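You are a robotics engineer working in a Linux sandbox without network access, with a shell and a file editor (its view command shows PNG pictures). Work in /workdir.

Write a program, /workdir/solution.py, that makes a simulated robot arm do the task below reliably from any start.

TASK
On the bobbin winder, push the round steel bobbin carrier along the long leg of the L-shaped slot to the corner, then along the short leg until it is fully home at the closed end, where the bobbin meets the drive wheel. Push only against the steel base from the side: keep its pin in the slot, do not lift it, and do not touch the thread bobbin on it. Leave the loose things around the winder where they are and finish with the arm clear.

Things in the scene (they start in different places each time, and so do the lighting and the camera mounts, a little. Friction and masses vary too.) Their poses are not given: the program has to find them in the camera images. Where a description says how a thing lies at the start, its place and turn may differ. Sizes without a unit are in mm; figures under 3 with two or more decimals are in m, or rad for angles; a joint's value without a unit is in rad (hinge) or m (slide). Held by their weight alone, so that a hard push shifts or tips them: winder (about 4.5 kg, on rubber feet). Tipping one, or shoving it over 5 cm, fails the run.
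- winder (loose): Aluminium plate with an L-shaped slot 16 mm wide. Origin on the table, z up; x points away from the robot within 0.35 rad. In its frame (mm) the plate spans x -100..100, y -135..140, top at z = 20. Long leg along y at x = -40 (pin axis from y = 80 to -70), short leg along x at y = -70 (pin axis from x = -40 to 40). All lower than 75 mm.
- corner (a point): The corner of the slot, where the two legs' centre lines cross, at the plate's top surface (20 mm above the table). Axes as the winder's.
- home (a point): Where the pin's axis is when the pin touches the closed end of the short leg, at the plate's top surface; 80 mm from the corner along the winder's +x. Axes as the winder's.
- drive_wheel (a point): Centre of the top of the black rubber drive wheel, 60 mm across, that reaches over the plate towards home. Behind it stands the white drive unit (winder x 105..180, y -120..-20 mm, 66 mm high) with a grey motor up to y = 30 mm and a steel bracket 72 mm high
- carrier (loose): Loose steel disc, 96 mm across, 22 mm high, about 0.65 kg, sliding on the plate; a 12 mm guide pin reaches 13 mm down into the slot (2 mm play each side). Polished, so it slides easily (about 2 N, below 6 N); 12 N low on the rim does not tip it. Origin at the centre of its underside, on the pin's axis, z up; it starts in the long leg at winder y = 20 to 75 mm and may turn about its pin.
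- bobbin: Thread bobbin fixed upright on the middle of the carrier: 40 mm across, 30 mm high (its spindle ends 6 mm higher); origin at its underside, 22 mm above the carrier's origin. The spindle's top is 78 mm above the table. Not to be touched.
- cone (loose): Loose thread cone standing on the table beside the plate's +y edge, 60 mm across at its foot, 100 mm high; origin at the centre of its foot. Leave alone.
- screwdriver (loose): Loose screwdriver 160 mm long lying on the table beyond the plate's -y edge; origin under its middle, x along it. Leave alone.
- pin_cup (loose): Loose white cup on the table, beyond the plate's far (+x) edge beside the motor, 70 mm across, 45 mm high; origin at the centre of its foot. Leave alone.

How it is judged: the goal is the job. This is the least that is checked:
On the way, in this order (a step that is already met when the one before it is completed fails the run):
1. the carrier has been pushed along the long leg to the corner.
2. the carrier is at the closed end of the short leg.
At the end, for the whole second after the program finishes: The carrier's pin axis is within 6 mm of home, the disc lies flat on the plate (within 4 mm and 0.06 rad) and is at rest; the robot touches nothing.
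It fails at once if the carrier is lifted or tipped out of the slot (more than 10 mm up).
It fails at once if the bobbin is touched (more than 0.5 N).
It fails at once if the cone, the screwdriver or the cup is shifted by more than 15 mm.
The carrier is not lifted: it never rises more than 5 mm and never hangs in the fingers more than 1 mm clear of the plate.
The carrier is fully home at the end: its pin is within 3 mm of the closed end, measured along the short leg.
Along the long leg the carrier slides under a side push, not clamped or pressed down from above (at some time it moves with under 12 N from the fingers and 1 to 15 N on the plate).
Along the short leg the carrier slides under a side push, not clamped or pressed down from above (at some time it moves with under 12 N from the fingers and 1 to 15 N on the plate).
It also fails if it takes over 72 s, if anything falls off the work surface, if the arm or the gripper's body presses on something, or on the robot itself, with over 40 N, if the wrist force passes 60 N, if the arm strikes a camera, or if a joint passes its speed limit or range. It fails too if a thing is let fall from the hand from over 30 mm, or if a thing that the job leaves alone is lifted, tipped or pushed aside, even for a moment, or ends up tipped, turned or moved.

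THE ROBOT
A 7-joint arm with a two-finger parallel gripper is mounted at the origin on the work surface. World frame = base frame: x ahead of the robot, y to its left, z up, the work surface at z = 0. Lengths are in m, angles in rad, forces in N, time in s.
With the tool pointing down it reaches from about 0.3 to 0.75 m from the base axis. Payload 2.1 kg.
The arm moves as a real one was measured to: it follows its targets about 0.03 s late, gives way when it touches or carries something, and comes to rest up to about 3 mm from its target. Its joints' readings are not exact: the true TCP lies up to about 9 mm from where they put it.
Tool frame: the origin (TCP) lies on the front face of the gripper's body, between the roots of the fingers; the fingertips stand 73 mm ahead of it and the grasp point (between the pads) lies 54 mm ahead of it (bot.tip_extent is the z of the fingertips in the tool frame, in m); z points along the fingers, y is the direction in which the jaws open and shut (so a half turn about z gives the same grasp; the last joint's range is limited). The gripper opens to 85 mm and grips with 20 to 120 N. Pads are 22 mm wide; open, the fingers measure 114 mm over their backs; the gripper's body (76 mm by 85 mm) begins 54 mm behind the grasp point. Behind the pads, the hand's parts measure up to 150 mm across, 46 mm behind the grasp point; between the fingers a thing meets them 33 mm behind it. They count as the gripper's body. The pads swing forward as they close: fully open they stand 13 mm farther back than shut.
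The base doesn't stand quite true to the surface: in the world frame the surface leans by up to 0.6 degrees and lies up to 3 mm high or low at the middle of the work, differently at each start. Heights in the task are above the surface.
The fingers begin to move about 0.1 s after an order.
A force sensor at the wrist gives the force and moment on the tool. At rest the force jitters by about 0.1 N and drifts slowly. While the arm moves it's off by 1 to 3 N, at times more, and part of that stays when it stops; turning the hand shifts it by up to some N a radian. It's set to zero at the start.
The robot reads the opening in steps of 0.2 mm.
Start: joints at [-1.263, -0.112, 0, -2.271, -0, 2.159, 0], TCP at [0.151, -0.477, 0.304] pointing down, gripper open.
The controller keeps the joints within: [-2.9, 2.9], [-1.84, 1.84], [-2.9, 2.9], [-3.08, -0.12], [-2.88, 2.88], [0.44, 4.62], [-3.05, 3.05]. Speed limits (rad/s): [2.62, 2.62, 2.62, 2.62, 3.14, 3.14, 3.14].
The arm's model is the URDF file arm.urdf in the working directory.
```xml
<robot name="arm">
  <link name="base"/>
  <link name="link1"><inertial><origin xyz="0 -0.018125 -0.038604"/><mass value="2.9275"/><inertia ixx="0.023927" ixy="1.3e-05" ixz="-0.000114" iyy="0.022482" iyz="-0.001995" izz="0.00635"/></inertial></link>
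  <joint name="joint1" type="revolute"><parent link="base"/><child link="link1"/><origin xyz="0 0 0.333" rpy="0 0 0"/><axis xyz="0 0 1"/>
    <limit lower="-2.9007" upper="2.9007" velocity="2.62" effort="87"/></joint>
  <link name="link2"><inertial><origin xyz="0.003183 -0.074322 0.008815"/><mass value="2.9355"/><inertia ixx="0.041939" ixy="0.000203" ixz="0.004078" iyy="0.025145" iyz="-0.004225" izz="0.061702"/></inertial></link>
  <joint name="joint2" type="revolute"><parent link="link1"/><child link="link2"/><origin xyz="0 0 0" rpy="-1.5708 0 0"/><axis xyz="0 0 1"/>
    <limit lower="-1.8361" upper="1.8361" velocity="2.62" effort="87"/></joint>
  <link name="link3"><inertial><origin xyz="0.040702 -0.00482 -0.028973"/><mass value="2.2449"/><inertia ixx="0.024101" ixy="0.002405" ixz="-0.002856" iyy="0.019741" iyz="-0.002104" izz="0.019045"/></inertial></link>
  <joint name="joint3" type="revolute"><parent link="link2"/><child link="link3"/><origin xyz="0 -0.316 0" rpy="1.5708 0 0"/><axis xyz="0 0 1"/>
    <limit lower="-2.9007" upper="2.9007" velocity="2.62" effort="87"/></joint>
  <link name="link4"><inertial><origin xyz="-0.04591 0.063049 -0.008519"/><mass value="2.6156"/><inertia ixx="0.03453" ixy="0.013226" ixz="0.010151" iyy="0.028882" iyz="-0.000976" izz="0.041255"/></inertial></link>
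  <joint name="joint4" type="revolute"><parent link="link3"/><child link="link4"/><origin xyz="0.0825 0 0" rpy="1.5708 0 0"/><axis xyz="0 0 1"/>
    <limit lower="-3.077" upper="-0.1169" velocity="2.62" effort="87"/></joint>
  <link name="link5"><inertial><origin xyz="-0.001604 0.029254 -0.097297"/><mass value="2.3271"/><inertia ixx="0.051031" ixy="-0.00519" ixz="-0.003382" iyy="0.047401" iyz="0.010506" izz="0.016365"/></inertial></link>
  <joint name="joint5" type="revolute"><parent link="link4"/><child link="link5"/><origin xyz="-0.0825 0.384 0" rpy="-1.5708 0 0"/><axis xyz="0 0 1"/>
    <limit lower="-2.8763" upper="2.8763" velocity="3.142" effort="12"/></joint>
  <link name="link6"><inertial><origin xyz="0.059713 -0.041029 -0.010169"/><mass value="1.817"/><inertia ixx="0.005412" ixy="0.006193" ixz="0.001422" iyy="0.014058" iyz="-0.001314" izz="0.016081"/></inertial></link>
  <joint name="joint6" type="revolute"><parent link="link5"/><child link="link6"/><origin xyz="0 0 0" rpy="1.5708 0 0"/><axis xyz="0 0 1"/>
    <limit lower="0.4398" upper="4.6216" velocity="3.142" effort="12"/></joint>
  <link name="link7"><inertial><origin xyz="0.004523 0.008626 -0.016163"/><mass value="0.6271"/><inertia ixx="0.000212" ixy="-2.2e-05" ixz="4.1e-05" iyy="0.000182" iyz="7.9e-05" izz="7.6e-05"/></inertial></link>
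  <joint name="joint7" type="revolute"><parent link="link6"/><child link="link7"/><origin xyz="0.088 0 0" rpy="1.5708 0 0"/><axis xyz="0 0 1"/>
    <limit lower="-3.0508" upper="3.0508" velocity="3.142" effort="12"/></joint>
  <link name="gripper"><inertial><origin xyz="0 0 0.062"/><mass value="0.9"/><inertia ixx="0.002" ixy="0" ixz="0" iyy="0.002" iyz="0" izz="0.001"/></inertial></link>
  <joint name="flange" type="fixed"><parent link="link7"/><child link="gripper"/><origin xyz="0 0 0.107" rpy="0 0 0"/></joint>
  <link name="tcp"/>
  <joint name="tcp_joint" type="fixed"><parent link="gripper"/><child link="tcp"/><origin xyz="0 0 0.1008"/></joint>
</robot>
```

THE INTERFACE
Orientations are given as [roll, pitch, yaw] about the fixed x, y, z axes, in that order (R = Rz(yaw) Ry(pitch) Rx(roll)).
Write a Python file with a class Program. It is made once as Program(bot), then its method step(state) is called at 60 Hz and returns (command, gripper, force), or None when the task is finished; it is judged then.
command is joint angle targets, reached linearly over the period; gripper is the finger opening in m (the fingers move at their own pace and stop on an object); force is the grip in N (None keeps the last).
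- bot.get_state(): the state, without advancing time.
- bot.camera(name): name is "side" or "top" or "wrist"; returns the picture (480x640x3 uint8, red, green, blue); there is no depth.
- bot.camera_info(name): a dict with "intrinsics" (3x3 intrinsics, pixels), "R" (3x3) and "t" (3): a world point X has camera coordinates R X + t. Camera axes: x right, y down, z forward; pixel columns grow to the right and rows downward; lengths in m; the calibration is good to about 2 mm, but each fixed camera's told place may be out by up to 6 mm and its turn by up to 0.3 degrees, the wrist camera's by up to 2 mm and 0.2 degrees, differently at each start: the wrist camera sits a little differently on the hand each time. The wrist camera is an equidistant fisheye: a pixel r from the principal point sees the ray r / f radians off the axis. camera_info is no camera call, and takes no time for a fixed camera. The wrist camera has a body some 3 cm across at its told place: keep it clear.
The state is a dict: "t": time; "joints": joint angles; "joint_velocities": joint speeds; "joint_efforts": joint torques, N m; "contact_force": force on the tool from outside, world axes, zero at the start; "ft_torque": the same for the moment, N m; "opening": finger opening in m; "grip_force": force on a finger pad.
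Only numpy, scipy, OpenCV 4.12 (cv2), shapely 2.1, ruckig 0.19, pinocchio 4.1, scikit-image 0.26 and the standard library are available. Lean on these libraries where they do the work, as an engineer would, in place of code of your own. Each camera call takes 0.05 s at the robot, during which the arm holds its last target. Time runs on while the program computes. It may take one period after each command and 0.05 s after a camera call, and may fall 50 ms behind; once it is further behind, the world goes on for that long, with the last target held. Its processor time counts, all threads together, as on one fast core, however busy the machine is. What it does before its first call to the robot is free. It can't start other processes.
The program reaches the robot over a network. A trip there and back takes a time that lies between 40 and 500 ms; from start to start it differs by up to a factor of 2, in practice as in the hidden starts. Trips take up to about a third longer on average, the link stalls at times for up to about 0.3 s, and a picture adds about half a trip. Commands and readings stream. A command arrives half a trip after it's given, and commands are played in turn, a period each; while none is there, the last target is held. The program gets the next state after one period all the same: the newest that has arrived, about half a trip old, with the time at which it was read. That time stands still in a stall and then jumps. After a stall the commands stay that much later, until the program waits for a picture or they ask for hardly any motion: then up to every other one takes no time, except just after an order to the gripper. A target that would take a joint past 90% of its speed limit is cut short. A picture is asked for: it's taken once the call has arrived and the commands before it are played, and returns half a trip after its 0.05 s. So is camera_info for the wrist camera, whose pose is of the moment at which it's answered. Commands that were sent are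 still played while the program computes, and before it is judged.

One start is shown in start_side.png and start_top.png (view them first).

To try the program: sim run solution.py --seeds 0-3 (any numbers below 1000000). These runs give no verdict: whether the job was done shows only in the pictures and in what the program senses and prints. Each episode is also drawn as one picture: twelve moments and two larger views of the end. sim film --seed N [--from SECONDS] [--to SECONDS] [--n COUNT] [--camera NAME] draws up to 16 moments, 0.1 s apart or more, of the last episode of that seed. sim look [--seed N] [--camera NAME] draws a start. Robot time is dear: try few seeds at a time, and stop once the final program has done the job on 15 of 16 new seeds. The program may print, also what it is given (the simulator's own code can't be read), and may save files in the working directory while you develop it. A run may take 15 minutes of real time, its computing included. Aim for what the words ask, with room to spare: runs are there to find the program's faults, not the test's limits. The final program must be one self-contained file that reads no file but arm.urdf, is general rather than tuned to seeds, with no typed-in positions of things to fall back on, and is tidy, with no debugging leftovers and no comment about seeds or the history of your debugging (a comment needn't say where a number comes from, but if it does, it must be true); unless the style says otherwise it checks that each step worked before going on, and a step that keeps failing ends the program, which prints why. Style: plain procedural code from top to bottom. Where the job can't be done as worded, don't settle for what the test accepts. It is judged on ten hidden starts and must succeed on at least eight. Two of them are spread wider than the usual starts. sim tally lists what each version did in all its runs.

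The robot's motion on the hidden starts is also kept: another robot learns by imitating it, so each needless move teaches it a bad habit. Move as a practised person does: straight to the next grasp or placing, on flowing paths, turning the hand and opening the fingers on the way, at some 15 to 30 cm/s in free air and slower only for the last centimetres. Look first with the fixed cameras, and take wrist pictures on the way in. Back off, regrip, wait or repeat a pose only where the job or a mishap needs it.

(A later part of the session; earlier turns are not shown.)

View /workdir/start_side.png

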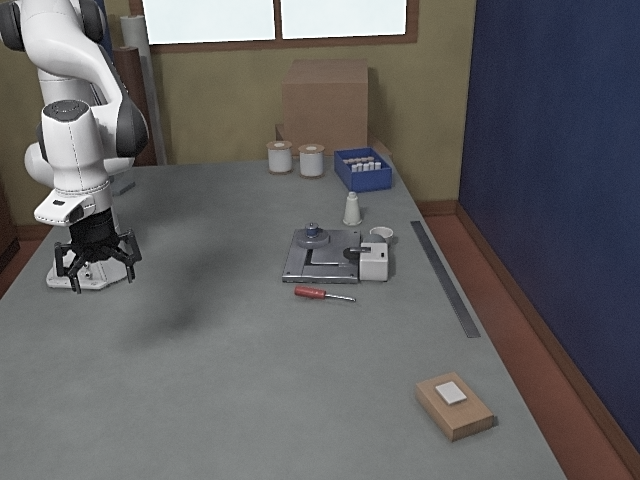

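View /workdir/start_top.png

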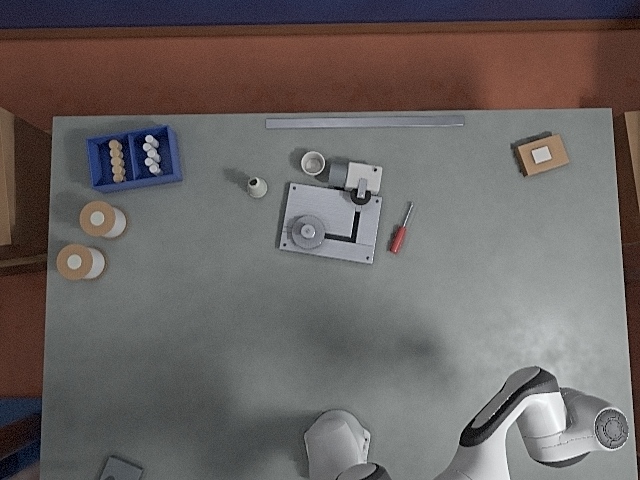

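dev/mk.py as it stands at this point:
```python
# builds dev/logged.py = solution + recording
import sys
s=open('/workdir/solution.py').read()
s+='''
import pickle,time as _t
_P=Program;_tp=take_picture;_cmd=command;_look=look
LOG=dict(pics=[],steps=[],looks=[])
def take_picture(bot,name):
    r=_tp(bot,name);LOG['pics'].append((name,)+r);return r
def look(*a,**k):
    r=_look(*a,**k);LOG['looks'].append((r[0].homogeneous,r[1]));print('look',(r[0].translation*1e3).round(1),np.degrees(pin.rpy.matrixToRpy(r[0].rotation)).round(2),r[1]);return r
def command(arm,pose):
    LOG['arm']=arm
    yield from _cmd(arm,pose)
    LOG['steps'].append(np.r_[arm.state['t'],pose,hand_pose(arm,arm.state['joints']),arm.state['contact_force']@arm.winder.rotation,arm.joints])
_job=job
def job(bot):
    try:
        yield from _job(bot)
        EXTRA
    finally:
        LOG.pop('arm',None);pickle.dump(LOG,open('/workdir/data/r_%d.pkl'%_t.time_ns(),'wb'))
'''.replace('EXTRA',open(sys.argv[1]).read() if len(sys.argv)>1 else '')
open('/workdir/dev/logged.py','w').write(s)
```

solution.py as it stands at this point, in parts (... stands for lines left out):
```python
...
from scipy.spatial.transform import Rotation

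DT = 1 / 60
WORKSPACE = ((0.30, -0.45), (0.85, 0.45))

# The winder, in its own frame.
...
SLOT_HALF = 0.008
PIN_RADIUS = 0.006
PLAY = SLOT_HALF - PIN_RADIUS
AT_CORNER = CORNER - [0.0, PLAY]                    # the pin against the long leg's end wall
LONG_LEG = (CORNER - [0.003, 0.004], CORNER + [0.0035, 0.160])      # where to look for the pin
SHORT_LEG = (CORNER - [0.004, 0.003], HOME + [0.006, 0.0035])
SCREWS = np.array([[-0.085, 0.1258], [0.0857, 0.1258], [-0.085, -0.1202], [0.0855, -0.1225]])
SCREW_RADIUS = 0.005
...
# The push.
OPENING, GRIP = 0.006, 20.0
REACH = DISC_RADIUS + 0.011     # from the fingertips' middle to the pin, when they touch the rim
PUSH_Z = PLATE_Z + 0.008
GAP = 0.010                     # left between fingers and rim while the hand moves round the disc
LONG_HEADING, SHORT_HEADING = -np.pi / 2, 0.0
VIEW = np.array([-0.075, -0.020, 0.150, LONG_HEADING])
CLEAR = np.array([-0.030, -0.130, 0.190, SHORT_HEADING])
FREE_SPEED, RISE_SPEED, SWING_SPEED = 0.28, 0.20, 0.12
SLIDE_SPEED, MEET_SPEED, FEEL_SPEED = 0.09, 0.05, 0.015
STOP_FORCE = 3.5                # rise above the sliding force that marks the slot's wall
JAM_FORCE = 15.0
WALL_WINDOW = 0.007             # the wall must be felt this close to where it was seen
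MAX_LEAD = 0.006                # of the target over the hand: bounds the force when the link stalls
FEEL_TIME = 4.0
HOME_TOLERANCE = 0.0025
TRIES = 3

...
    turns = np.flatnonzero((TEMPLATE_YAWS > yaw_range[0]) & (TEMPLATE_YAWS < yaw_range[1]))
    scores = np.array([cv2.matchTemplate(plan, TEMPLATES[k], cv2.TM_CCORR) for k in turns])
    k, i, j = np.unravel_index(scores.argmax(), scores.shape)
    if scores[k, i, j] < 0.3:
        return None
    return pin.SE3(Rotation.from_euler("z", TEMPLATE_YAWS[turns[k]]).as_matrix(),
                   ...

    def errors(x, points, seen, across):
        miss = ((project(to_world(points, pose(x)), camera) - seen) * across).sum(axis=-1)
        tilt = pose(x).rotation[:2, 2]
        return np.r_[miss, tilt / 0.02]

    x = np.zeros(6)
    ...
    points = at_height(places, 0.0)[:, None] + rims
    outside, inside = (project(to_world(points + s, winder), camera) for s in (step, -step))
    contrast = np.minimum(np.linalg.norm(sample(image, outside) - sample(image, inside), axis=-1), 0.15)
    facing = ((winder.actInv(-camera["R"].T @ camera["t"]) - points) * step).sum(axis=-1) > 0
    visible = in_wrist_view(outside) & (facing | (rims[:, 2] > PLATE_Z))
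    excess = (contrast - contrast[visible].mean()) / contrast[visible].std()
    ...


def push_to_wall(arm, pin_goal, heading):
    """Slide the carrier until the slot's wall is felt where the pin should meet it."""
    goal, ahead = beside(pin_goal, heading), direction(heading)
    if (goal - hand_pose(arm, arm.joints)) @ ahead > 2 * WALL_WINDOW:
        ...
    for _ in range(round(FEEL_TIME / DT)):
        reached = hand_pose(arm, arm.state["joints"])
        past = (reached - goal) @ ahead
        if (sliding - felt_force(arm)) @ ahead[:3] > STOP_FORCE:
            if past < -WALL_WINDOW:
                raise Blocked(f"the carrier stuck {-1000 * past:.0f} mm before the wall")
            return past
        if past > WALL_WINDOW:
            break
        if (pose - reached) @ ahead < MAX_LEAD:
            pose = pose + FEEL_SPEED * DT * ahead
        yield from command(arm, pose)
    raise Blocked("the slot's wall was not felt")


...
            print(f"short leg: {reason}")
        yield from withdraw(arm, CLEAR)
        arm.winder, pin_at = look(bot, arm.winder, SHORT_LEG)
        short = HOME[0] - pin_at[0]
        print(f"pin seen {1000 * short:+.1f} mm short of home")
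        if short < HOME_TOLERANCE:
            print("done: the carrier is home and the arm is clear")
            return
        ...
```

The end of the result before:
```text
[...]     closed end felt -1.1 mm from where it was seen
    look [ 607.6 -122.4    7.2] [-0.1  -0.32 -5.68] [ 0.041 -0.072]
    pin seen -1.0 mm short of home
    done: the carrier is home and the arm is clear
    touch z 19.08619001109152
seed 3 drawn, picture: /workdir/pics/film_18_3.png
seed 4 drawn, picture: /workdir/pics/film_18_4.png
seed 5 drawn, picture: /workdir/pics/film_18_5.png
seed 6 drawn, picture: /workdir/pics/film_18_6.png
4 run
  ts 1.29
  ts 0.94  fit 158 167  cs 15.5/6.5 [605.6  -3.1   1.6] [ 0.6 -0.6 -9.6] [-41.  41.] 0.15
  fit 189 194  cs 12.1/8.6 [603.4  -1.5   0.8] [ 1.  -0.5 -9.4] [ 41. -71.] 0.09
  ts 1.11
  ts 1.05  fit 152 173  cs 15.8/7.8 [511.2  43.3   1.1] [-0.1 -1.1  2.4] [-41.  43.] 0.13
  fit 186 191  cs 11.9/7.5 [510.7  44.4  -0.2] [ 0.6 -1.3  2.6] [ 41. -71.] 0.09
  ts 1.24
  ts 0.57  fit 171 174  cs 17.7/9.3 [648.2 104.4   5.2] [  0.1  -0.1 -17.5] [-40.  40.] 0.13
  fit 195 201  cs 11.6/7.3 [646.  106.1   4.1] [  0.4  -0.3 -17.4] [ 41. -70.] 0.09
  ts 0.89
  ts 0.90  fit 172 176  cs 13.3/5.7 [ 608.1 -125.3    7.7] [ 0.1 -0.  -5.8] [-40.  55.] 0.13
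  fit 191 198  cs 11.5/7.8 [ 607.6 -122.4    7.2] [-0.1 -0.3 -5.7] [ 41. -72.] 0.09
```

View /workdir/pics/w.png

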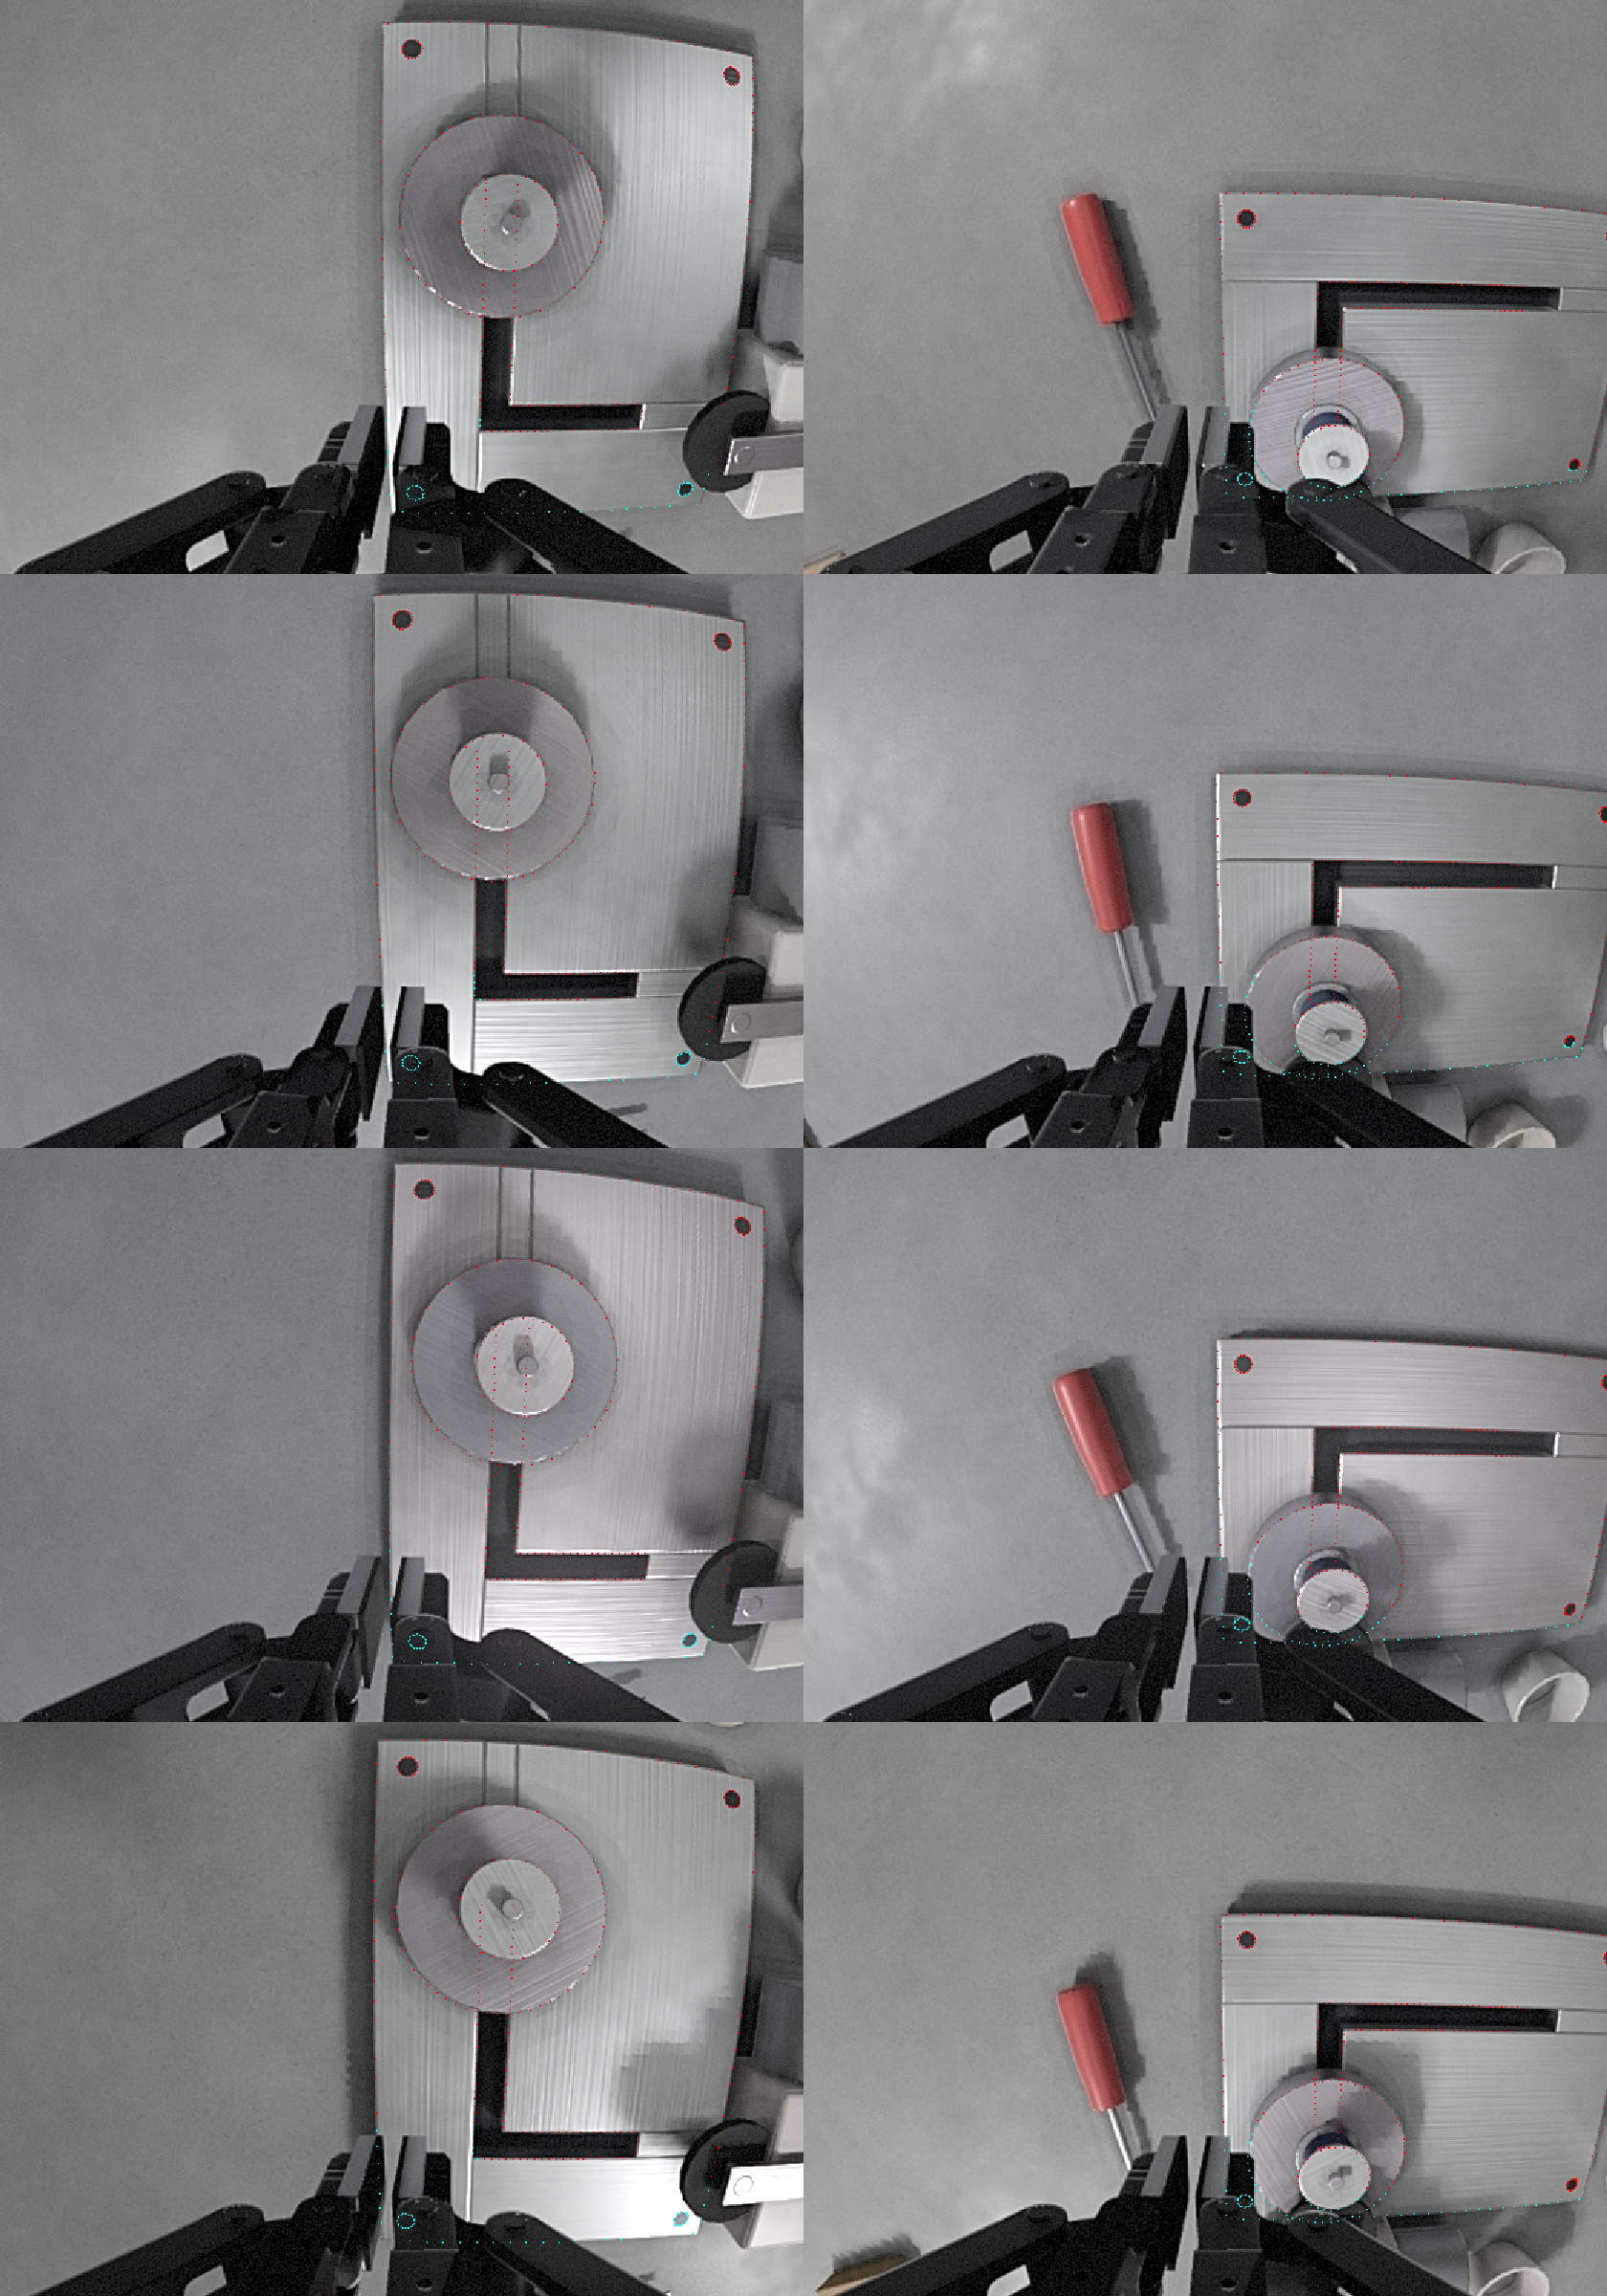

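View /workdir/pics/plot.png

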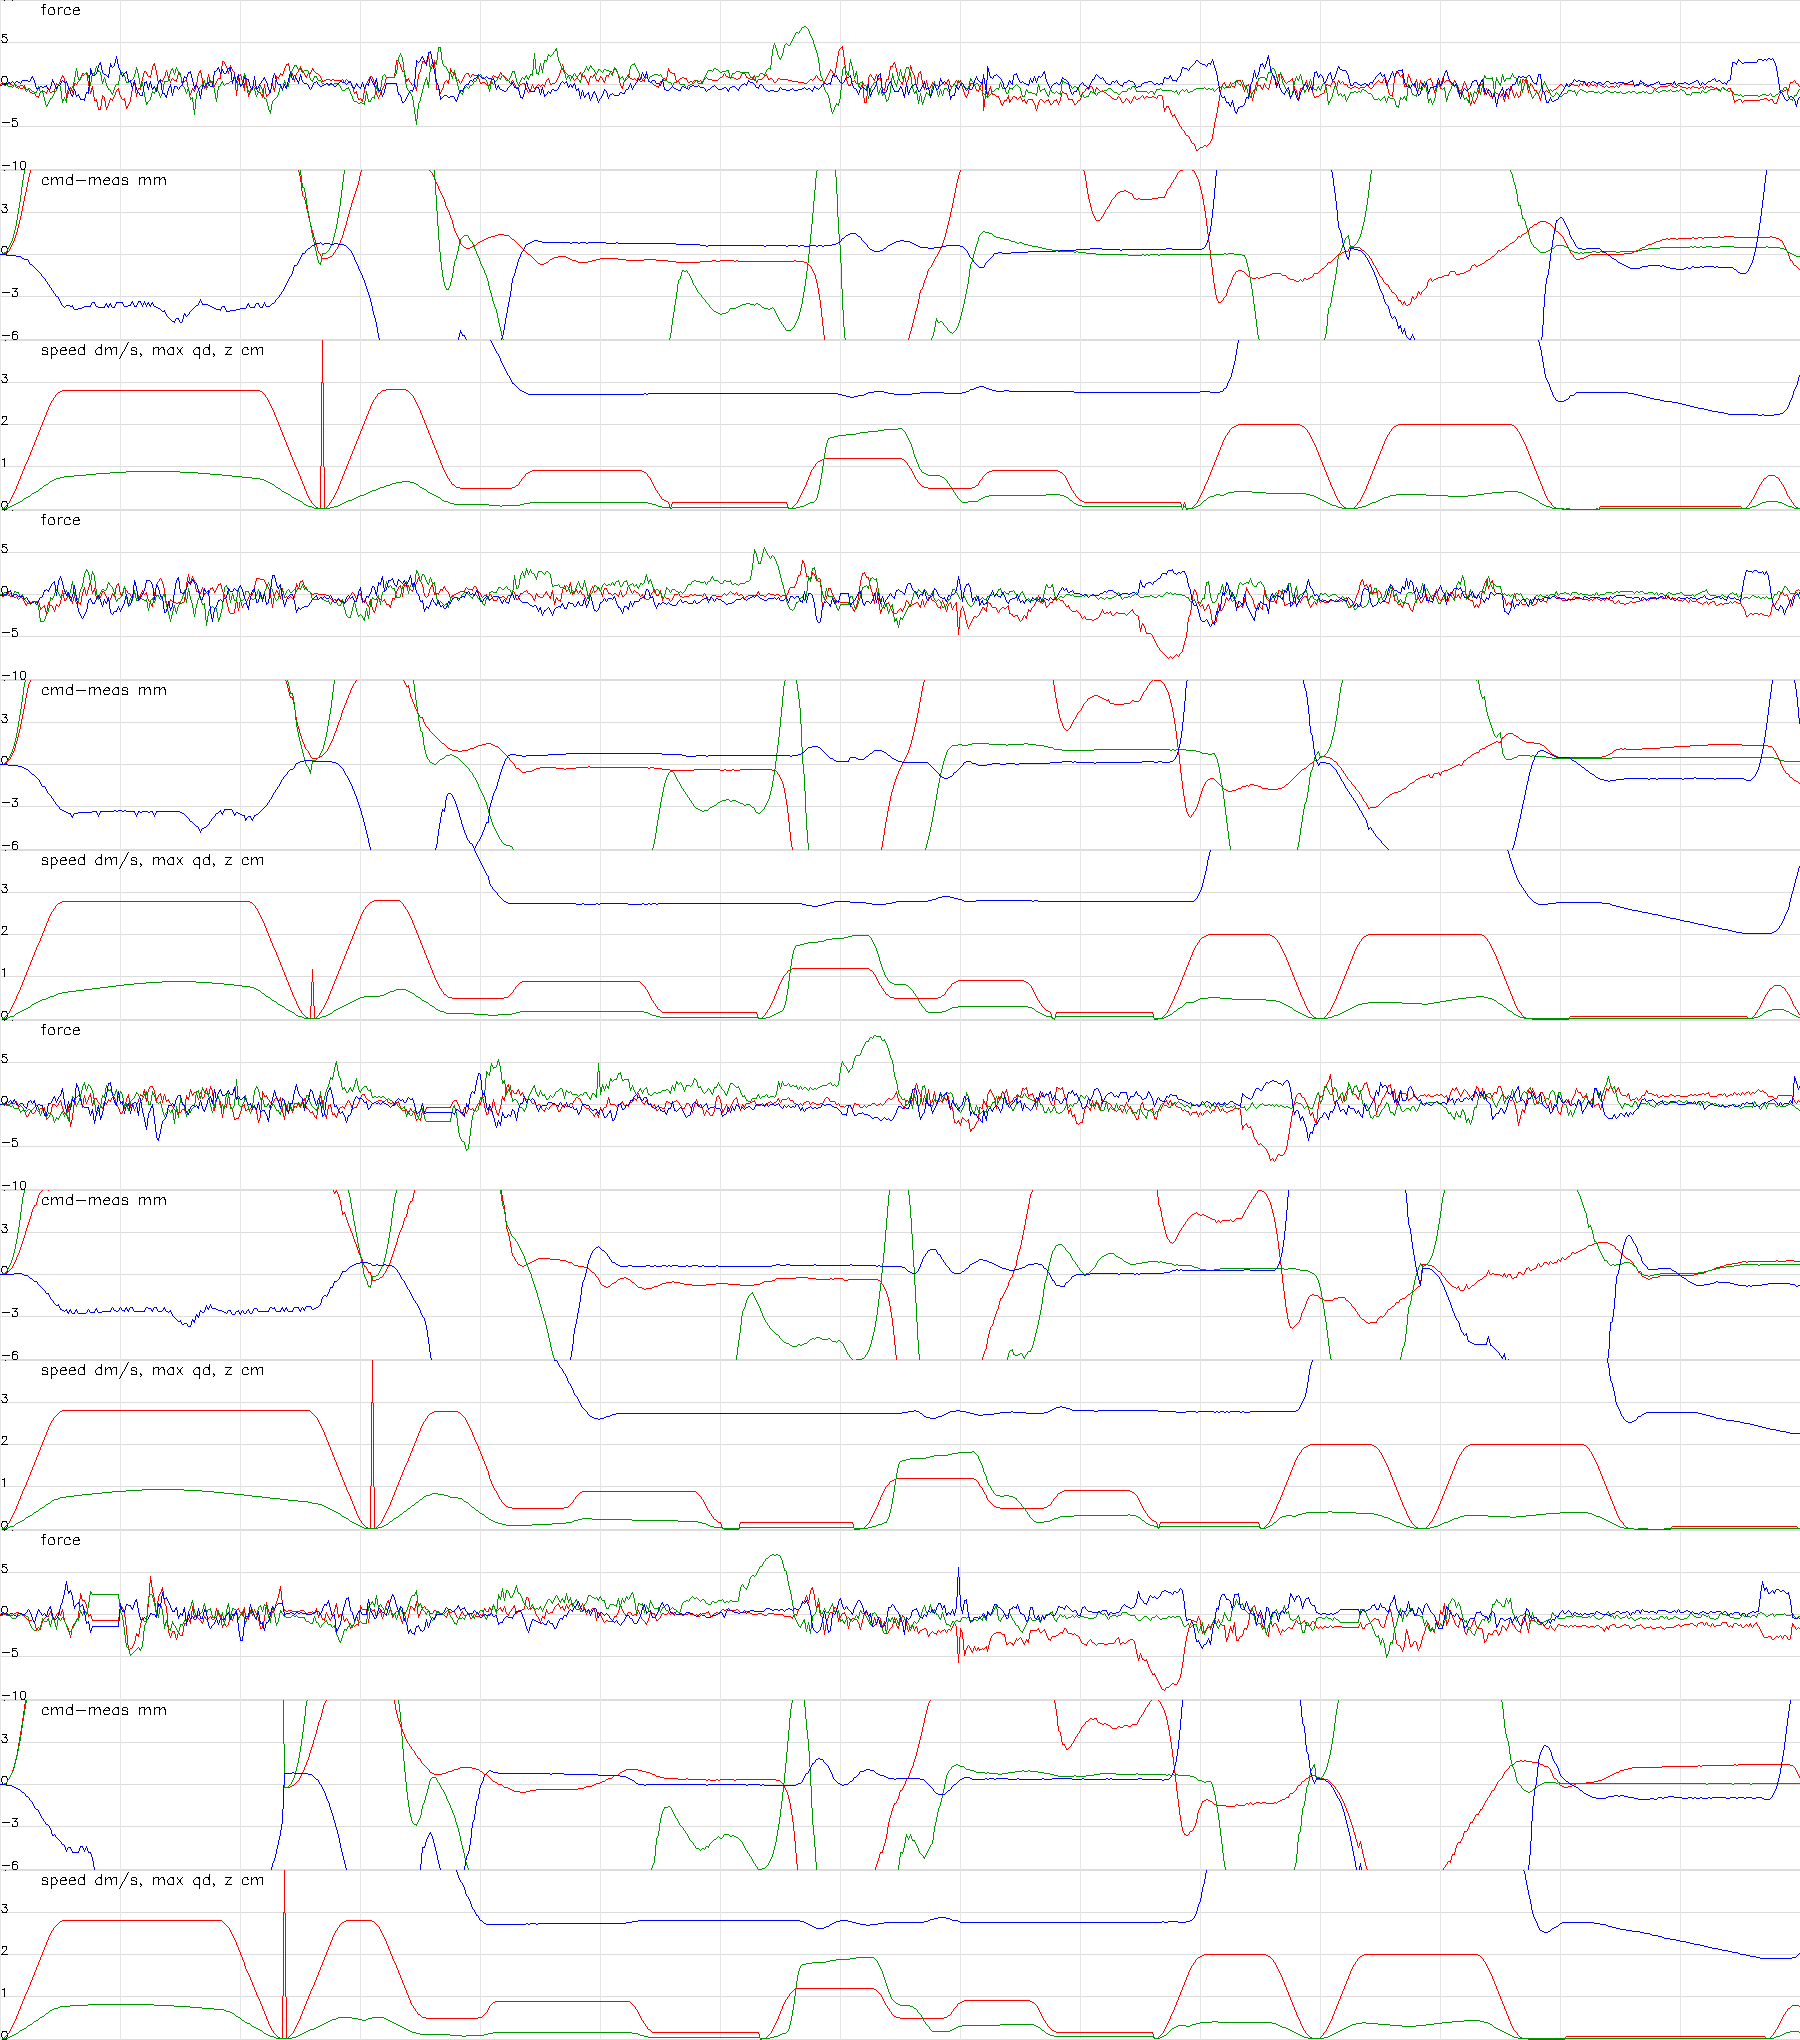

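```bash
cd /workdir; python3 - <<'E'
s=open('solution.py').read()
def rep(a,b):
    global s
    assert a in s,a
    s=s.replace(a,b)
rep("PUSH_Z = PLATE_Z + 0.008","PUSH_Z = PLATE_Z + 0.010")
rep("MAX_LEAD = 0.006 ","MAX_LEAD = 0.008 ")
rep("FEEL_TIME = 4.0","FEEL_TIME = 3.0")
rep("HOME_TOLERANCE = 0.0025","HOME_TOLERANCE = 0.0015")
rep("scores[k, i, j] < 0.3","scores[k, i, j] < 0.2")
rep('''        if (sliding - felt_force(arm)) @ ahead[:3] > STOP_FORCE:
            if past < -WALL_WINDOW:
                raise Blocked(f"the carrier stuck {-1000 * past:.0f} mm before the wall")
            return past
        if past > WALL_WINDOW:
            break
''','''        if past > WALL_WINDOW:
            break
        if past > -WALL_WINDOW and (sliding - felt_force(arm)) @ ahead[:3] > STOP_FORCE:
            return past
''')
rep('''raise Blocked("the slot's wall was not felt")''','''raise Blocked(f"no wall felt where it was seen; the push ended {1000 * past:+.0f} mm from there")''')
rep('''"""Slide the carrier until the slot's wall is felt where the pin should meet it."""''','''"""Slide the carrier until its pin meets the wall; returns how far past pin_goal that was felt."""''')
rep('''        short = HOME[0] - pin_at[0]
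        print(f"pin seen {1000 * short:+.1f} mm short of home")
        if short < HOME_TOLERANCE:''','''        print(f"pin seen {1000 * (pin_at[0] - HOME[0]):+.0f} mm from home")
        if pin_at[0] > HOME[0] - HOME_TOLERANCE:''')
rep('''LONG_LEG = (CORNER - [0.003, 0.004], CORNER + [0.0035, 0.160])      # where to look for the pin
''','''LONG_LEG = (CORNER - [0.003, 0.004], CORNER + [0.0035, 0.160])      # boxes in which the pin may be
''')
rep("AT_CORNER = CORNER - [0.0, PLAY]                    #","AT_CORNER = CORNER - [0.0, PLAY]    #")
rep("WORKSPACE = ((0.30, -0.45), (0.85, 0.45))","WORKSPACE = ((0.30, -0.45), (0.85, 0.45))   # the part of the table searched for the winder")
rep("VIEW = np.array([-0.075, -0.020, 0.150, LONG_HEADING])","VIEW = np.array([-0.075, -0.020, 0.150, LONG_HEADING])      # shows the plate and the carrier")
rep("CLEAR = np.array([-0.030, -0.130, 0.190, SHORT_HEADING])","CLEAR = np.array([-0.030, -0.130, 0.190, SHORT_HEADING])    # shows home beside the fingers")
rep('''        tilt = pose(x).rotation[:2, 2]
''','''        tilt = pose(x).rotation[:2, 2]      # a weak pull towards a level plate
''')
rep('''    facing = ((winder''','''    # The disc's lower rim shows only on the side that faces the camera.
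    facing = ((winder''')
open('solution.py','w').write(s)
E
python3 dev/mk.py; cat >> dev/logged.py <<'E'
_ptw=push_to_wall;_n=[0]
def push_to_wall(arm,goal,h):
    _n[0]+=1
    if _n[0] in(1,3):
        yield from glide(arm,[beside(goal,h)-(.012 if _n[0]==1 else .004)*direction(h)],SLIDE_SPEED)
        raise Blocked('injected')
    return (yield from _ptw(arm,goal,h))
E
sim run dev/logged.py --seeds 7
python3 - <<'E'
import sys;sys.path.insert(0,'.')
import pickle,glob
src=open('solution.py').read().replace("    if scores[k, i, j] <","    M=scores.max(0);M[max(i-8,0):i+8,max(j-8,0):j+8]=0;print('%.2f/%.2f'%(scores.max(),M.max()),end='  ')\n    if scores[k, i, j] <")
exec(src)
for f in sorted(glob.glob('data/p_*')):
    d=pickle.load(open(f,'rb'));search_winder(d['top'][0].astype(np.float32)+10,dict(d['top'][1],fisheye=False),*WORKSPACE,(-4,4))
print()
for f in sorted(glob.glob('data/r_*')):
    d=pickle.load(open(f,'rb'));o=d['looks'][0][0][:2,3];search_winder(*d['pics'][1][1:],o-.035,o+.035,(-4,4))
E
```

```bash
cd /workdir; cat solution.py
```

```text
seed 7: ran (19.73 s, 0.27 s of it while the program computed)
  peaks (forces smoothed over 0.04 s; joint_speed as a share of its limit): {'wrist_N': 7.12, 'joint_speed': 0.62}
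  printed:
    look [513.5 -14.3   4.8] [  0.57  -0.69 -11.83] [-0.04   0.068]
    long leg: injected
    look [513.  -13.1   3.2] [  0.57  -0.82 -11.7 ] [-0.039 -0.06 ]
    corner felt +1.9 mm from where it was seen
    short leg: injected
    look [513.4 -13.4   5.3] [  0.53  -0.89 -11.7 ] [ 0.036 -0.072]
    pin seen -4 mm from home
    closed end felt +0.1 mm from where it was seen
    look [513.5 -13.4   4.7] [  0.68  -0.94 -11.7 ] [ 0.041 -0.072]
    pin seen +1 mm from home
    done: the carrier is home and the arm is clear
seed 7 drawn, picture: /workdir/pics/film_19_7.png
1 run
1.11/0.49  1.20/0.48  0.90/0.40  1.31/0.51  0.89/0.32  1.24/0.53  1.29/0.48  1.23/0.47  
1.01/0.47  0.55/0.33  0.98/0.59  0.92/0.54  0.94/0.41  0.57/0.29  0.90/0.53  0.97/0.48
```

```text
"""Push the bobbin carrier along the winder's L-shaped slot until it is home.

The top camera finds the winder. One wrist picture on the way in measures the plate and the
carrier relative to the hand. The nearly shut fingers then push the disc's rim along the long
leg, swing round the disc and push it along the short leg. Each push ends when the slot's wall
is felt, and a wrist picture from the final pose confirms the result.

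A hand pose is [x, y, z, heading]: the fingertips in the winder's frame, and the direction in
which the fingers' narrow side faces. The hand always points down.
"""
from types import SimpleNamespace

import cv2
import numpy as np
import pinocchio as pin
from ruckig import InputParameter, Ruckig, Trajectory
from scipy.interpolate import BSpline
from scipy.optimize import least_squares
from scipy.spatial.transform import Rotation

DT = 1 / 60
WORKSPACE = ((0.30, -0.45), (0.85, 0.45))   # the part of the table searched for the winder

# The winder, in its own frame.
PLATE_Z = 0.020
PLATE = np.array([[-0.100, -0.135], [-0.100, 0.140], [0.100, 0.140], [0.100, -0.135]])
CORNER = np.array([-0.040, -0.070])
HOME = np.array([0.040, -0.070])
SLOT_HALF = 0.008
PIN_RADIUS = 0.006
PLAY = SLOT_HALF - PIN_RADIUS
AT_CORNER = CORNER - [0.0, PLAY]    # the pin against the long leg's end wall
LONG_LEG = (CORNER - [0.003, 0.004], CORNER + [0.0035, 0.160])      # boxes in which the pin may be
SHORT_LEG = (CORNER - [0.004, 0.003], HOME + [0.006, 0.0035])
SCREWS = np.array([[-0.085, 0.1258], [0.0857, 0.1258], [-0.085, -0.1202], [0.0855, -0.1225]])
SCREW_RADIUS = 0.005
DISC_RADIUS, DISC_TOP = 0.048, 0.042
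BOBBIN_RADIUS, BOBBIN_TOP = 0.020, 0.072

# The push.
OPENING, GRIP = 0.006, 20.0
REACH = DISC_RADIUS + 0.011     # from the fingertips' middle to the pin, when they touch the rim
PUSH_Z = PLATE_Z + 0.010
GAP = 0.010                     # left between fingers and rim while the hand moves round the disc
LONG_HEADING, SHORT_HEADING = -np.pi / 2, 0.0
VIEW = np.array([-0.075, -0.020, 0.150, LONG_HEADING])      # shows the plate and the carrier
CLEAR = np.array([-0.030, -0.130, 0.190, SHORT_HEADING])    # shows home beside the fingers
FREE_SPEED, RISE_SPEED, SWING_SPEED = 0.28, 0.20, 0.12
SLIDE_SPEED, MEET_SPEED, FEEL_SPEED = 0.09, 0.05, 0.015
STOP_FORCE = 3.5                # rise above the sliding force that marks the slot's wall
JAM_FORCE = 15.0
WALL_WINDOW = 0.007             # the wall must be felt this close to where it was seen
MAX_LEAD = 0.008                # of the target over the hand: bounds the force when the link stalls
FEEL_TIME = 3.0
HOME_TOLERANCE = 0.0015
TRIES = 3


class Failure(Exception):
    """A step did not work; the message says why."""


class Blocked(Failure):
    """A move near the carrier did not feel right; it may be tried again after a new look."""


# ---------------------------------------------------------------- vision

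def project(points, camera):
    """Pixels of world points."""
    rays = points @ camera["R"].T + camera["t"]
    if camera["fisheye"]:
        off_axis = np.linalg.norm(rays[..., :2], axis=-1, keepdims=True) + 1e-12
        flat = rays[..., :2] / off_axis * np.arctan2(off_axis, rays[..., 2:])
    else:
        flat = rays[..., :2] / rays[..., 2:]
    return flat * np.diag(camera["intrinsics"])[:2] + camera["intrinsics"][:2, 2]


def to_world(points, winder):
    return points @ winder.rotation.T + winder.translation


def at_height(xy, z):
    return np.concatenate([xy, np.full(xy.shape[:-1] + (1,), z)], axis=-1)


def sample(image, pixels):
    return cv2.remap(image, pixels.astype(np.float32), None, cv2.INTER_LINEAR,
                     borderMode=cv2.BORDER_REPLICATE)


def in_wrist_view(pixels):
    """Which pixels lie in the wrist picture and clear of the shut hand's outline."""
    col, row = pixels[..., 0], pixels[..., 1]
    last_row = np.where(abs(col - 272) < 62, 278, 326)
    return (col > 3) & (col < 636) & (row > 3) & (row < last_row)


def take_picture(bot, name):
    """A picture, lifted off black so that ratios of brightness are steady, and its camera."""
    image = bot.camera(name).astype(np.float32) + 10
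    return image, dict(bot.camera_info(name), fisheye=name == "wrist")


def circle(count):
    angles = np.linspace(0, 2 * np.pi, count, endpoint=False)
    return np.column_stack([np.cos(angles), np.sin(angles)])


MAP_CELL = 0.003
TEMPLATE_HALF = 56
TEMPLATE_YAWS = np.arange(-0.72, 0.73, 0.04)


def make_template(yaw):
    """A filter for the dark slot and screws on the lighter plate, turned by yaw."""
    size = 2 * TEMPLATE_HALF + 1
    steps = (np.arange(3 * size) - (3 * size - 1) / 2) * MAP_CELL / 3
    xy = np.stack(np.meshgrid(steps, steps, indexing="ij"), axis=-1)
    xy = xy @ Rotation.from_euler("z", yaw).as_matrix()[:2, :2]
    dx, dy = np.moveaxis(xy - CORNER, -1, 0)
    from_long = np.maximum(abs(dx), abs(dy - 0.016) - 0.016)
    from_short = np.maximum(abs(dy), abs(dx - 0.039) - 0.039)
    from_slot = np.minimum(from_long, from_short) - SLOT_HALF
    from_screw = np.linalg.norm(xy[:, :, None] - SCREWS, axis=-1).min(axis=-1) - SCREW_RADIUS
    template = np.zeros(dx.shape)
    for distance, border, weight in ((from_slot, 0.010, 0.6), (from_screw, 0.007, 0.4)):
        dark, light = distance < 0, (distance >= 0) & (distance < border)
        template += weight * (light / light.sum() - dark / dark.sum())
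    return template.reshape(size, 3, size, 3).sum(axis=(1, 3)).astype(np.float32)


TEMPLATES = [make_template(yaw) for yaw in TEMPLATE_YAWS]


def search_winder(image, camera, low, high, yaw_range):
    """The winder's rough pose, with its origin between low and high; None if it is not there."""
    margin = TEMPLATE_HALF * MAP_CELL
    xs, ys = (np.arange(a - margin, b + margin, MAP_CELL) for a, b in zip(low, high))
    grid = at_height(np.stack(np.meshgrid(xs, ys, indexing="ij"), axis=-1), PLATE_Z)
    plan = np.log(sample(image, project(grid, camera)).mean(axis=-1))
    turns = np.flatnonzero((TEMPLATE_YAWS > yaw_range[0]) & (TEMPLATE_YAWS < yaw_range[1]))
    scores = np.array([cv2.matchTemplate(plan, TEMPLATES[k], cv2.TM_CCORR) for k in turns])
    k, i, j = np.unravel_index(scores.argmax(), scores.shape)
    if scores[k, i, j] < 0.2:
        return None
    return pin.SE3(Rotation.from_euler("z", TEMPLATE_YAWS[turns[k]]).as_matrix(),
                   np.array([xs[i + TEMPLATE_HALF], ys[j + TEMPLATE_HALF], 0.0]))


def make_edges():
    """Points on the rims of the slot, the plate and the screws, and their normals from dark to light."""
    inner, outer, end = CORNER + SLOT_HALF, CORNER - SLOT_HALF, HOME[0] + PIN_RADIUS
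    slot = np.array([[outer[0], 0.06], outer, [end, outer[1]], [end, inner[1]], inner, [inner[0], 0.06]])
    points, normals = [], []
    for starts, ends, spacing in ((slot, slot[1:], 0.004), (PLATE, np.roll(PLATE, -1, axis=0), 0.010)):
        for a, b in zip(starts, ends):
            length = np.linalg.norm(b - a)
            along = (b - a) / length
            for distance in np.arange(0.003, length - 0.002, spacing):
                points.append(a + distance * along)
                normals.append([along[1], -along[0]])
    for screw in SCREWS:
        points.extend(screw + SCREW_RADIUS * circle(20))
        normals.extend(circle(20))
    return at_height(np.array(points), PLATE_Z), at_height(np.array(normals), 0.0)


EDGE_POINTS, EDGE_NORMALS = make_edges()


def fit_winder(image, camera, guess):
    """Refine the winder's pose on the edges in a wrist picture; None if they do not fit."""
    grey = cv2.GaussianBlur(image.mean(axis=-1), (0, 0), 0.8)

    def pose(x):
        return guess * pin.SE3(pin.exp3(x[3:]), x[:3])

    def errors(x, points, seen, across):
        miss = ((project(to_world(points, pose(x)), camera) - seen) * across).sum(axis=-1)
        tilt = pose(x).rotation[:2, 2]      # a weak pull towards a level plate
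        return np.r_[miss, tilt / 0.02]

    x = np.zeros(6)
    for span in (0.009, 0.005, 0.003, 0.002):
        offsets = np.linspace(-span, span, 41)
        lines = EDGE_POINTS[:, None] + offsets[:, None] * EDGE_NORMALS[:, None]
        pixels, outside, inside = (project(to_world(lines + s * EDGE_NORMALS[:, None], pose(x)), camera)
                                   for s in (0.0, 0.001, -0.001))
        light, dark = sample(grey, outside), sample(grey, inside)
        found = ((light / dark).max(axis=1) > 1.2) & in_wrist_view(pixels).all(axis=1)
        if found.sum() < 40:
            return None
        seen = pixels[found, (light - dark)[found].argmax(axis=1)]
        across = pixels[found, -1] - pixels[found, 0]
        across /= np.linalg.norm(across, axis=-1, keepdims=True)
        fit = least_squares(errors, x, args=(EDGE_POINTS[found], seen, across), loss="soft_l1",
                            f_scale=0.5, x_scale=[1, 1, 1, 10, 10, 10], max_nfev=10)
        x = fit.x
    agree = EDGE_POINTS[found][abs(fit.fun[:-2]) < 1.0]
    if len(agree) < max(40, 0.7 * found.sum()) or np.ptp(agree[:, 1]) < 0.15:
        return None
    return pose(x)


def find_carrier(image, camera, winder, low, high):
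    """The pin's place between low and high, from the disc's and bobbin's rims; None if unseen."""
    image = np.log(cv2.GaussianBlur(image, (0, 0), 0.8))
    rims = np.vstack([at_height(DISC_RADIUS * circle(60), PLATE_Z),
                      at_height(DISC_RADIUS * circle(60), DISC_TOP),
                      at_height(BOBBIN_RADIUS * circle(30), BOBBIN_TOP)])
    step = at_height(0.0008 * np.vstack([circle(60), circle(60), circle(30)]), 0.0)
    xs, ys = (np.arange(a, b, 0.001) for a, b in zip(low, high))
    places = np.stack(np.meshgrid(xs, ys), axis=-1).reshape(-1, 2)
    points = at_height(places, 0.0)[:, None] + rims
    outside, inside = (project(to_world(points + s, winder), camera) for s in (step, -step))
    contrast = np.minimum(np.linalg.norm(sample(image, outside) - sample(image, inside), axis=-1), 0.15)
    # The disc's lower rim shows only on the side that faces the camera.
    facing = ((winder.actInv(-camera["R"].T @ camera["t"]) - points) * step).sum(axis=-1) > 0
    visible = in_wrist_view(outside) & (facing | (rims[:, 2] > PLATE_Z))
    excess = (contrast - contrast[visible].mean()) / contrast[visible].std()
    scores = (excess * visible).sum(axis=1) / np.sqrt(visible.sum(axis=1) + 10)
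    if scores.max() < 3.5:
        return None
    return places[scores.argmax()]


def look(bot, winder, leg, rough=False):
    """From a wrist picture: the winder's pose, and the pin's place along the given leg."""
    for _ in range(TRIES):
        image, camera = take_picture(bot, "wrist")
        guess = winder
        if rough:
            origin, yaw = winder.translation[:2], yaw_of(winder)
            guess = search_winder(image, camera, origin - 0.035, origin + 0.035, (yaw - 0.1, yaw + 0.1))
        fitted = None if guess is None else fit_winder(image, camera, guess)
        pin_at = None if fitted is None else find_carrier(image, camera, fitted, *leg)
        if pin_at is not None:
            return fitted, pin_at
    raise Failure("the wrist camera cannot make out the " + ("winder" if fitted is None else "carrier"))


# ---------------------------------------------------------------- motion

MODEL = pin.buildModelFromUrdf("arm.urdf")
DATA = MODEL.createData()
TCP = MODEL.getFrameId("tcp")
MOVING = [0, 1, 3, 4, 5, 6]     # joint 3 stays put, which keeps the elbow up


def yaw_of(frame):
    return np.arctan2(frame.rotation[1, 0], frame.rotation[0, 0])


def direction(heading):
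    """A unit step of the hand's pose along a heading."""
    return np.array([np.cos(heading), np.sin(heading), 0.0, 0.0])


def hand_pose(arm, joints):
    pin.framesForwardKinematics(MODEL, DATA, joints)
    tool = arm.winder.actInv(DATA.oMf[TCP])
    return np.r_[tool.act(np.array([0.0, 0.0, arm.tip])), yaw_of(tool)]


def command(arm, pose):
    """Send the hand to a pose for one period."""
    rotation = pin.rpy.rpyToMatrix(np.pi, 0.0, yaw_of(arm.winder) + pose[3])
    position = to_world(pose[:3], arm.winder) + [0.0, 0.0, arm.tip]
    joints = arm.joints.copy()
    for _ in range(3):
        jacobian = pin.computeFrameJacobian(MODEL, DATA, joints, TCP, pin.LOCAL_WORLD_ALIGNED)
        tool = pin.updateFramePlacement(MODEL, DATA, TCP)
        error = np.r_[position - tool.translation, pin.log3(rotation @ tool.rotation.T)]
        joints[MOVING] += np.linalg.solve(jacobian[:, MOVING], error)
    if (np.any(joints < MODEL.lowerPositionLimit + 0.02) or np.any(joints > MODEL.upperPositionLimit - 0.02)
            or np.any(abs(joints - arm.joints) > 0.9 * MODEL.velocityLimit * DT)):
        raise Failure("the winder stands where the arm cannot follow the slot")
    arm.joints = joints
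    arm.state = yield joints, OPENING, GRIP
    arm.forces.append(arm.state["contact_force"])


def felt_force(arm, periods=3):
    """The force on the hand over the last periods, in the winder's axes."""
    return np.median(arm.forces[-periods:], axis=0) @ arm.winder.rotation


def glide(arm, corners, speed, end_speed=0.0, guarded=True):
    """Move on through the corners, rounding them off. A guarded move ends early on a hard contact."""
    corners = np.vstack([hand_pose(arm, arm.joints), corners])
    degree = min(2, len(corners) - 1)
    knots = np.r_[[0.0] * degree, np.linspace(0, 1, len(corners) - degree + 1), [1.0] * degree]
    path = BSpline(knots, corners, degree)(np.linspace(0, 1, 1000))
    along = np.r_[0.0, np.cumsum(np.linalg.norm(np.diff(path[:, :3], axis=0), axis=1))]

    request, timing = InputParameter(1), Trajectory(1)
    request.current_position, request.target_position = [0.0], [along[-1]]
    request.current_velocity, request.target_velocity = [arm.speed], [end_speed]
    request.max_velocity, request.max_acceleration, request.max_jerk = [speed], [0.7], [5.0]
    Ruckig(1).calculate(request, timing)

    periods = max(1, round(timing.duration / DT))
    for time in np.linspace(0, timing.duration, periods + 1)[1:]:
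        distance = timing.at_time(time)[0][0]
        yield from command(arm, np.array([np.interp(distance, along, column) for column in path.T]))
        if guarded and np.linalg.norm(felt_force(arm)) > JAM_FORCE:
            arm.speed = 0.0
            raise Blocked("the hand met a hard contact on its way")
    arm.speed = end_speed


def beside(pin_at, heading, gap=0.0, z=PUSH_Z):
    """The hand's pose facing the disc along a heading, a gap short of its rim."""
    return np.r_[pin_at, z, heading] - (REACH + gap) * direction(heading)


def come_down(arm, pin_at, heading):
    """Arch down behind the disc, and curve in to meet its rim."""
    height = hand_pose(arm, arm.joints)[2]
    yield from glide(arm, [beside(pin_at, heading, GAP, height), beside(pin_at, heading, GAP, PUSH_Z + 0.016)],
                     FREE_SPEED, MEET_SPEED)
    yield from glide(arm, [beside(pin_at, heading, GAP), beside(pin_at, heading)], MEET_SPEED, MEET_SPEED)


def swing_round(arm, pin_at):
    """Leave the rim, go a quarter turn round the disc while facing it, and meet the rim again."""
    arc = [beside(pin_at, heading, GAP + 0.002) for heading in np.linspace(LONG_HEADING, SHORT_HEADING, 6)]
    turn_in = (arc[-2] + arc[-1]) / 2
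    yield from glide(arm, arc[:-1] + [turn_in], SWING_SPEED, MEET_SPEED)
    yield from glide(arm, [arc[-1], beside(pin_at, SHORT_HEADING)], MEET_SPEED, MEET_SPEED)


def push_to_wall(arm, pin_goal, heading):
    """Slide the carrier until its pin meets the wall; returns how far past pin_goal that was felt."""
    goal, ahead = beside(pin_goal, heading), direction(heading)
    if (goal - hand_pose(arm, arm.joints)) @ ahead > 2 * WALL_WINDOW:
        yield from glide(arm, [goal - WALL_WINDOW * ahead], SLIDE_SPEED, FEEL_SPEED)
    arm.speed = 0.0
    pose = hand_pose(arm, arm.joints)
    sliding = felt_force(arm, periods=30)
    for _ in range(round(FEEL_TIME / DT)):
        reached = hand_pose(arm, arm.state["joints"])
        past = (reached - goal) @ ahead
        if past > WALL_WINDOW:
            break
        if past > -WALL_WINDOW and (sliding - felt_force(arm)) @ ahead[:3] > STOP_FORCE:
            return past
        if (pose - reached) @ ahead < MAX_LEAD:
            pose = pose + FEEL_SPEED * DT * ahead
        yield from command(arm, pose)
    raise Blocked(f"no wall felt where it was seen; the push ended {1000 * past:+.0f} mm from there")


def withdraw(arm, pose):
    """Leave the rim backwards and rise to a pose above the plate."""
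    here = hand_pose(arm, arm.joints)
    back = here - GAP * direction(here[3])
    above = np.r_[back[:2], BOBBIN_TOP + 0.030, here[3]]
    yield from glide(arm, [back, back + [0.0, 0.0, 2 * GAP, 0.0], above, pose], RISE_SPEED, guarded=False)


# ---------------------------------------------------------------- the job

def job(bot):
    state = bot.get_state()
    arm = SimpleNamespace(joints=np.array(state["joints"]), state=state, speed=0.0, tip=bot.tip_extent,
                          forces=[state["contact_force"]], winder=None)

    for _ in range(TRIES):
        arm.winder = search_winder(*take_picture(bot, "top"), *WORKSPACE, (-np.pi, np.pi))
        if arm.winder is not None:
            break
    else:
        raise Failure("the top camera cannot find the winder")

    yield from glide(arm, [VIEW], FREE_SPEED)
    arm.winder, pin_at = look(bot, arm.winder, LONG_LEG, rough=True)

    for _ in range(TRIES):
        try:
            yield from come_down(arm, pin_at, LONG_HEADING)
            past = yield from push_to_wall(arm, AT_CORNER, LONG_HEADING)
            break
        except Blocked as reason:
            print(f"long leg: {reason}")
            yield from withdraw(arm, VIEW)
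            arm.winder, pin_at = look(bot, arm.winder, LONG_LEG)
    else:
        raise Failure("the carrier does not reach the corner")
    print(f"corner felt {1000 * past:+.1f} mm from where it was seen")

    approach = swing_round(arm, AT_CORNER)
    for _ in range(TRIES):
        try:
            yield from approach
            past = yield from push_to_wall(arm, HOME, SHORT_HEADING)
            print(f"closed end felt {1000 * past:+.1f} mm from where it was seen")
        except Blocked as reason:
            print(f"short leg: {reason}")
        yield from withdraw(arm, CLEAR)
        arm.winder, pin_at = look(bot, arm.winder, SHORT_LEG)
        print(f"pin seen {1000 * (pin_at[0] - HOME[0]):+.0f} mm from home")
        if pin_at[0] > HOME[0] - HOME_TOLERANCE:
            print("done: the carrier is home and the arm is clear")
            return
        approach = come_down(arm, pin_at, SHORT_HEADING)
    raise Failure("the carrier does not go fully home")


class Program:
    def __init__(self, bot):
        self.steps = job(bot)
        self.started = False

    def step(self, state):
        try:
            order = self.steps.send(state if self.started else None)
            self.started = True
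            return order
        except StopIteration:
            return None
        except Failure as reason:
            print(f"giving up: {reason}")
            return None
```

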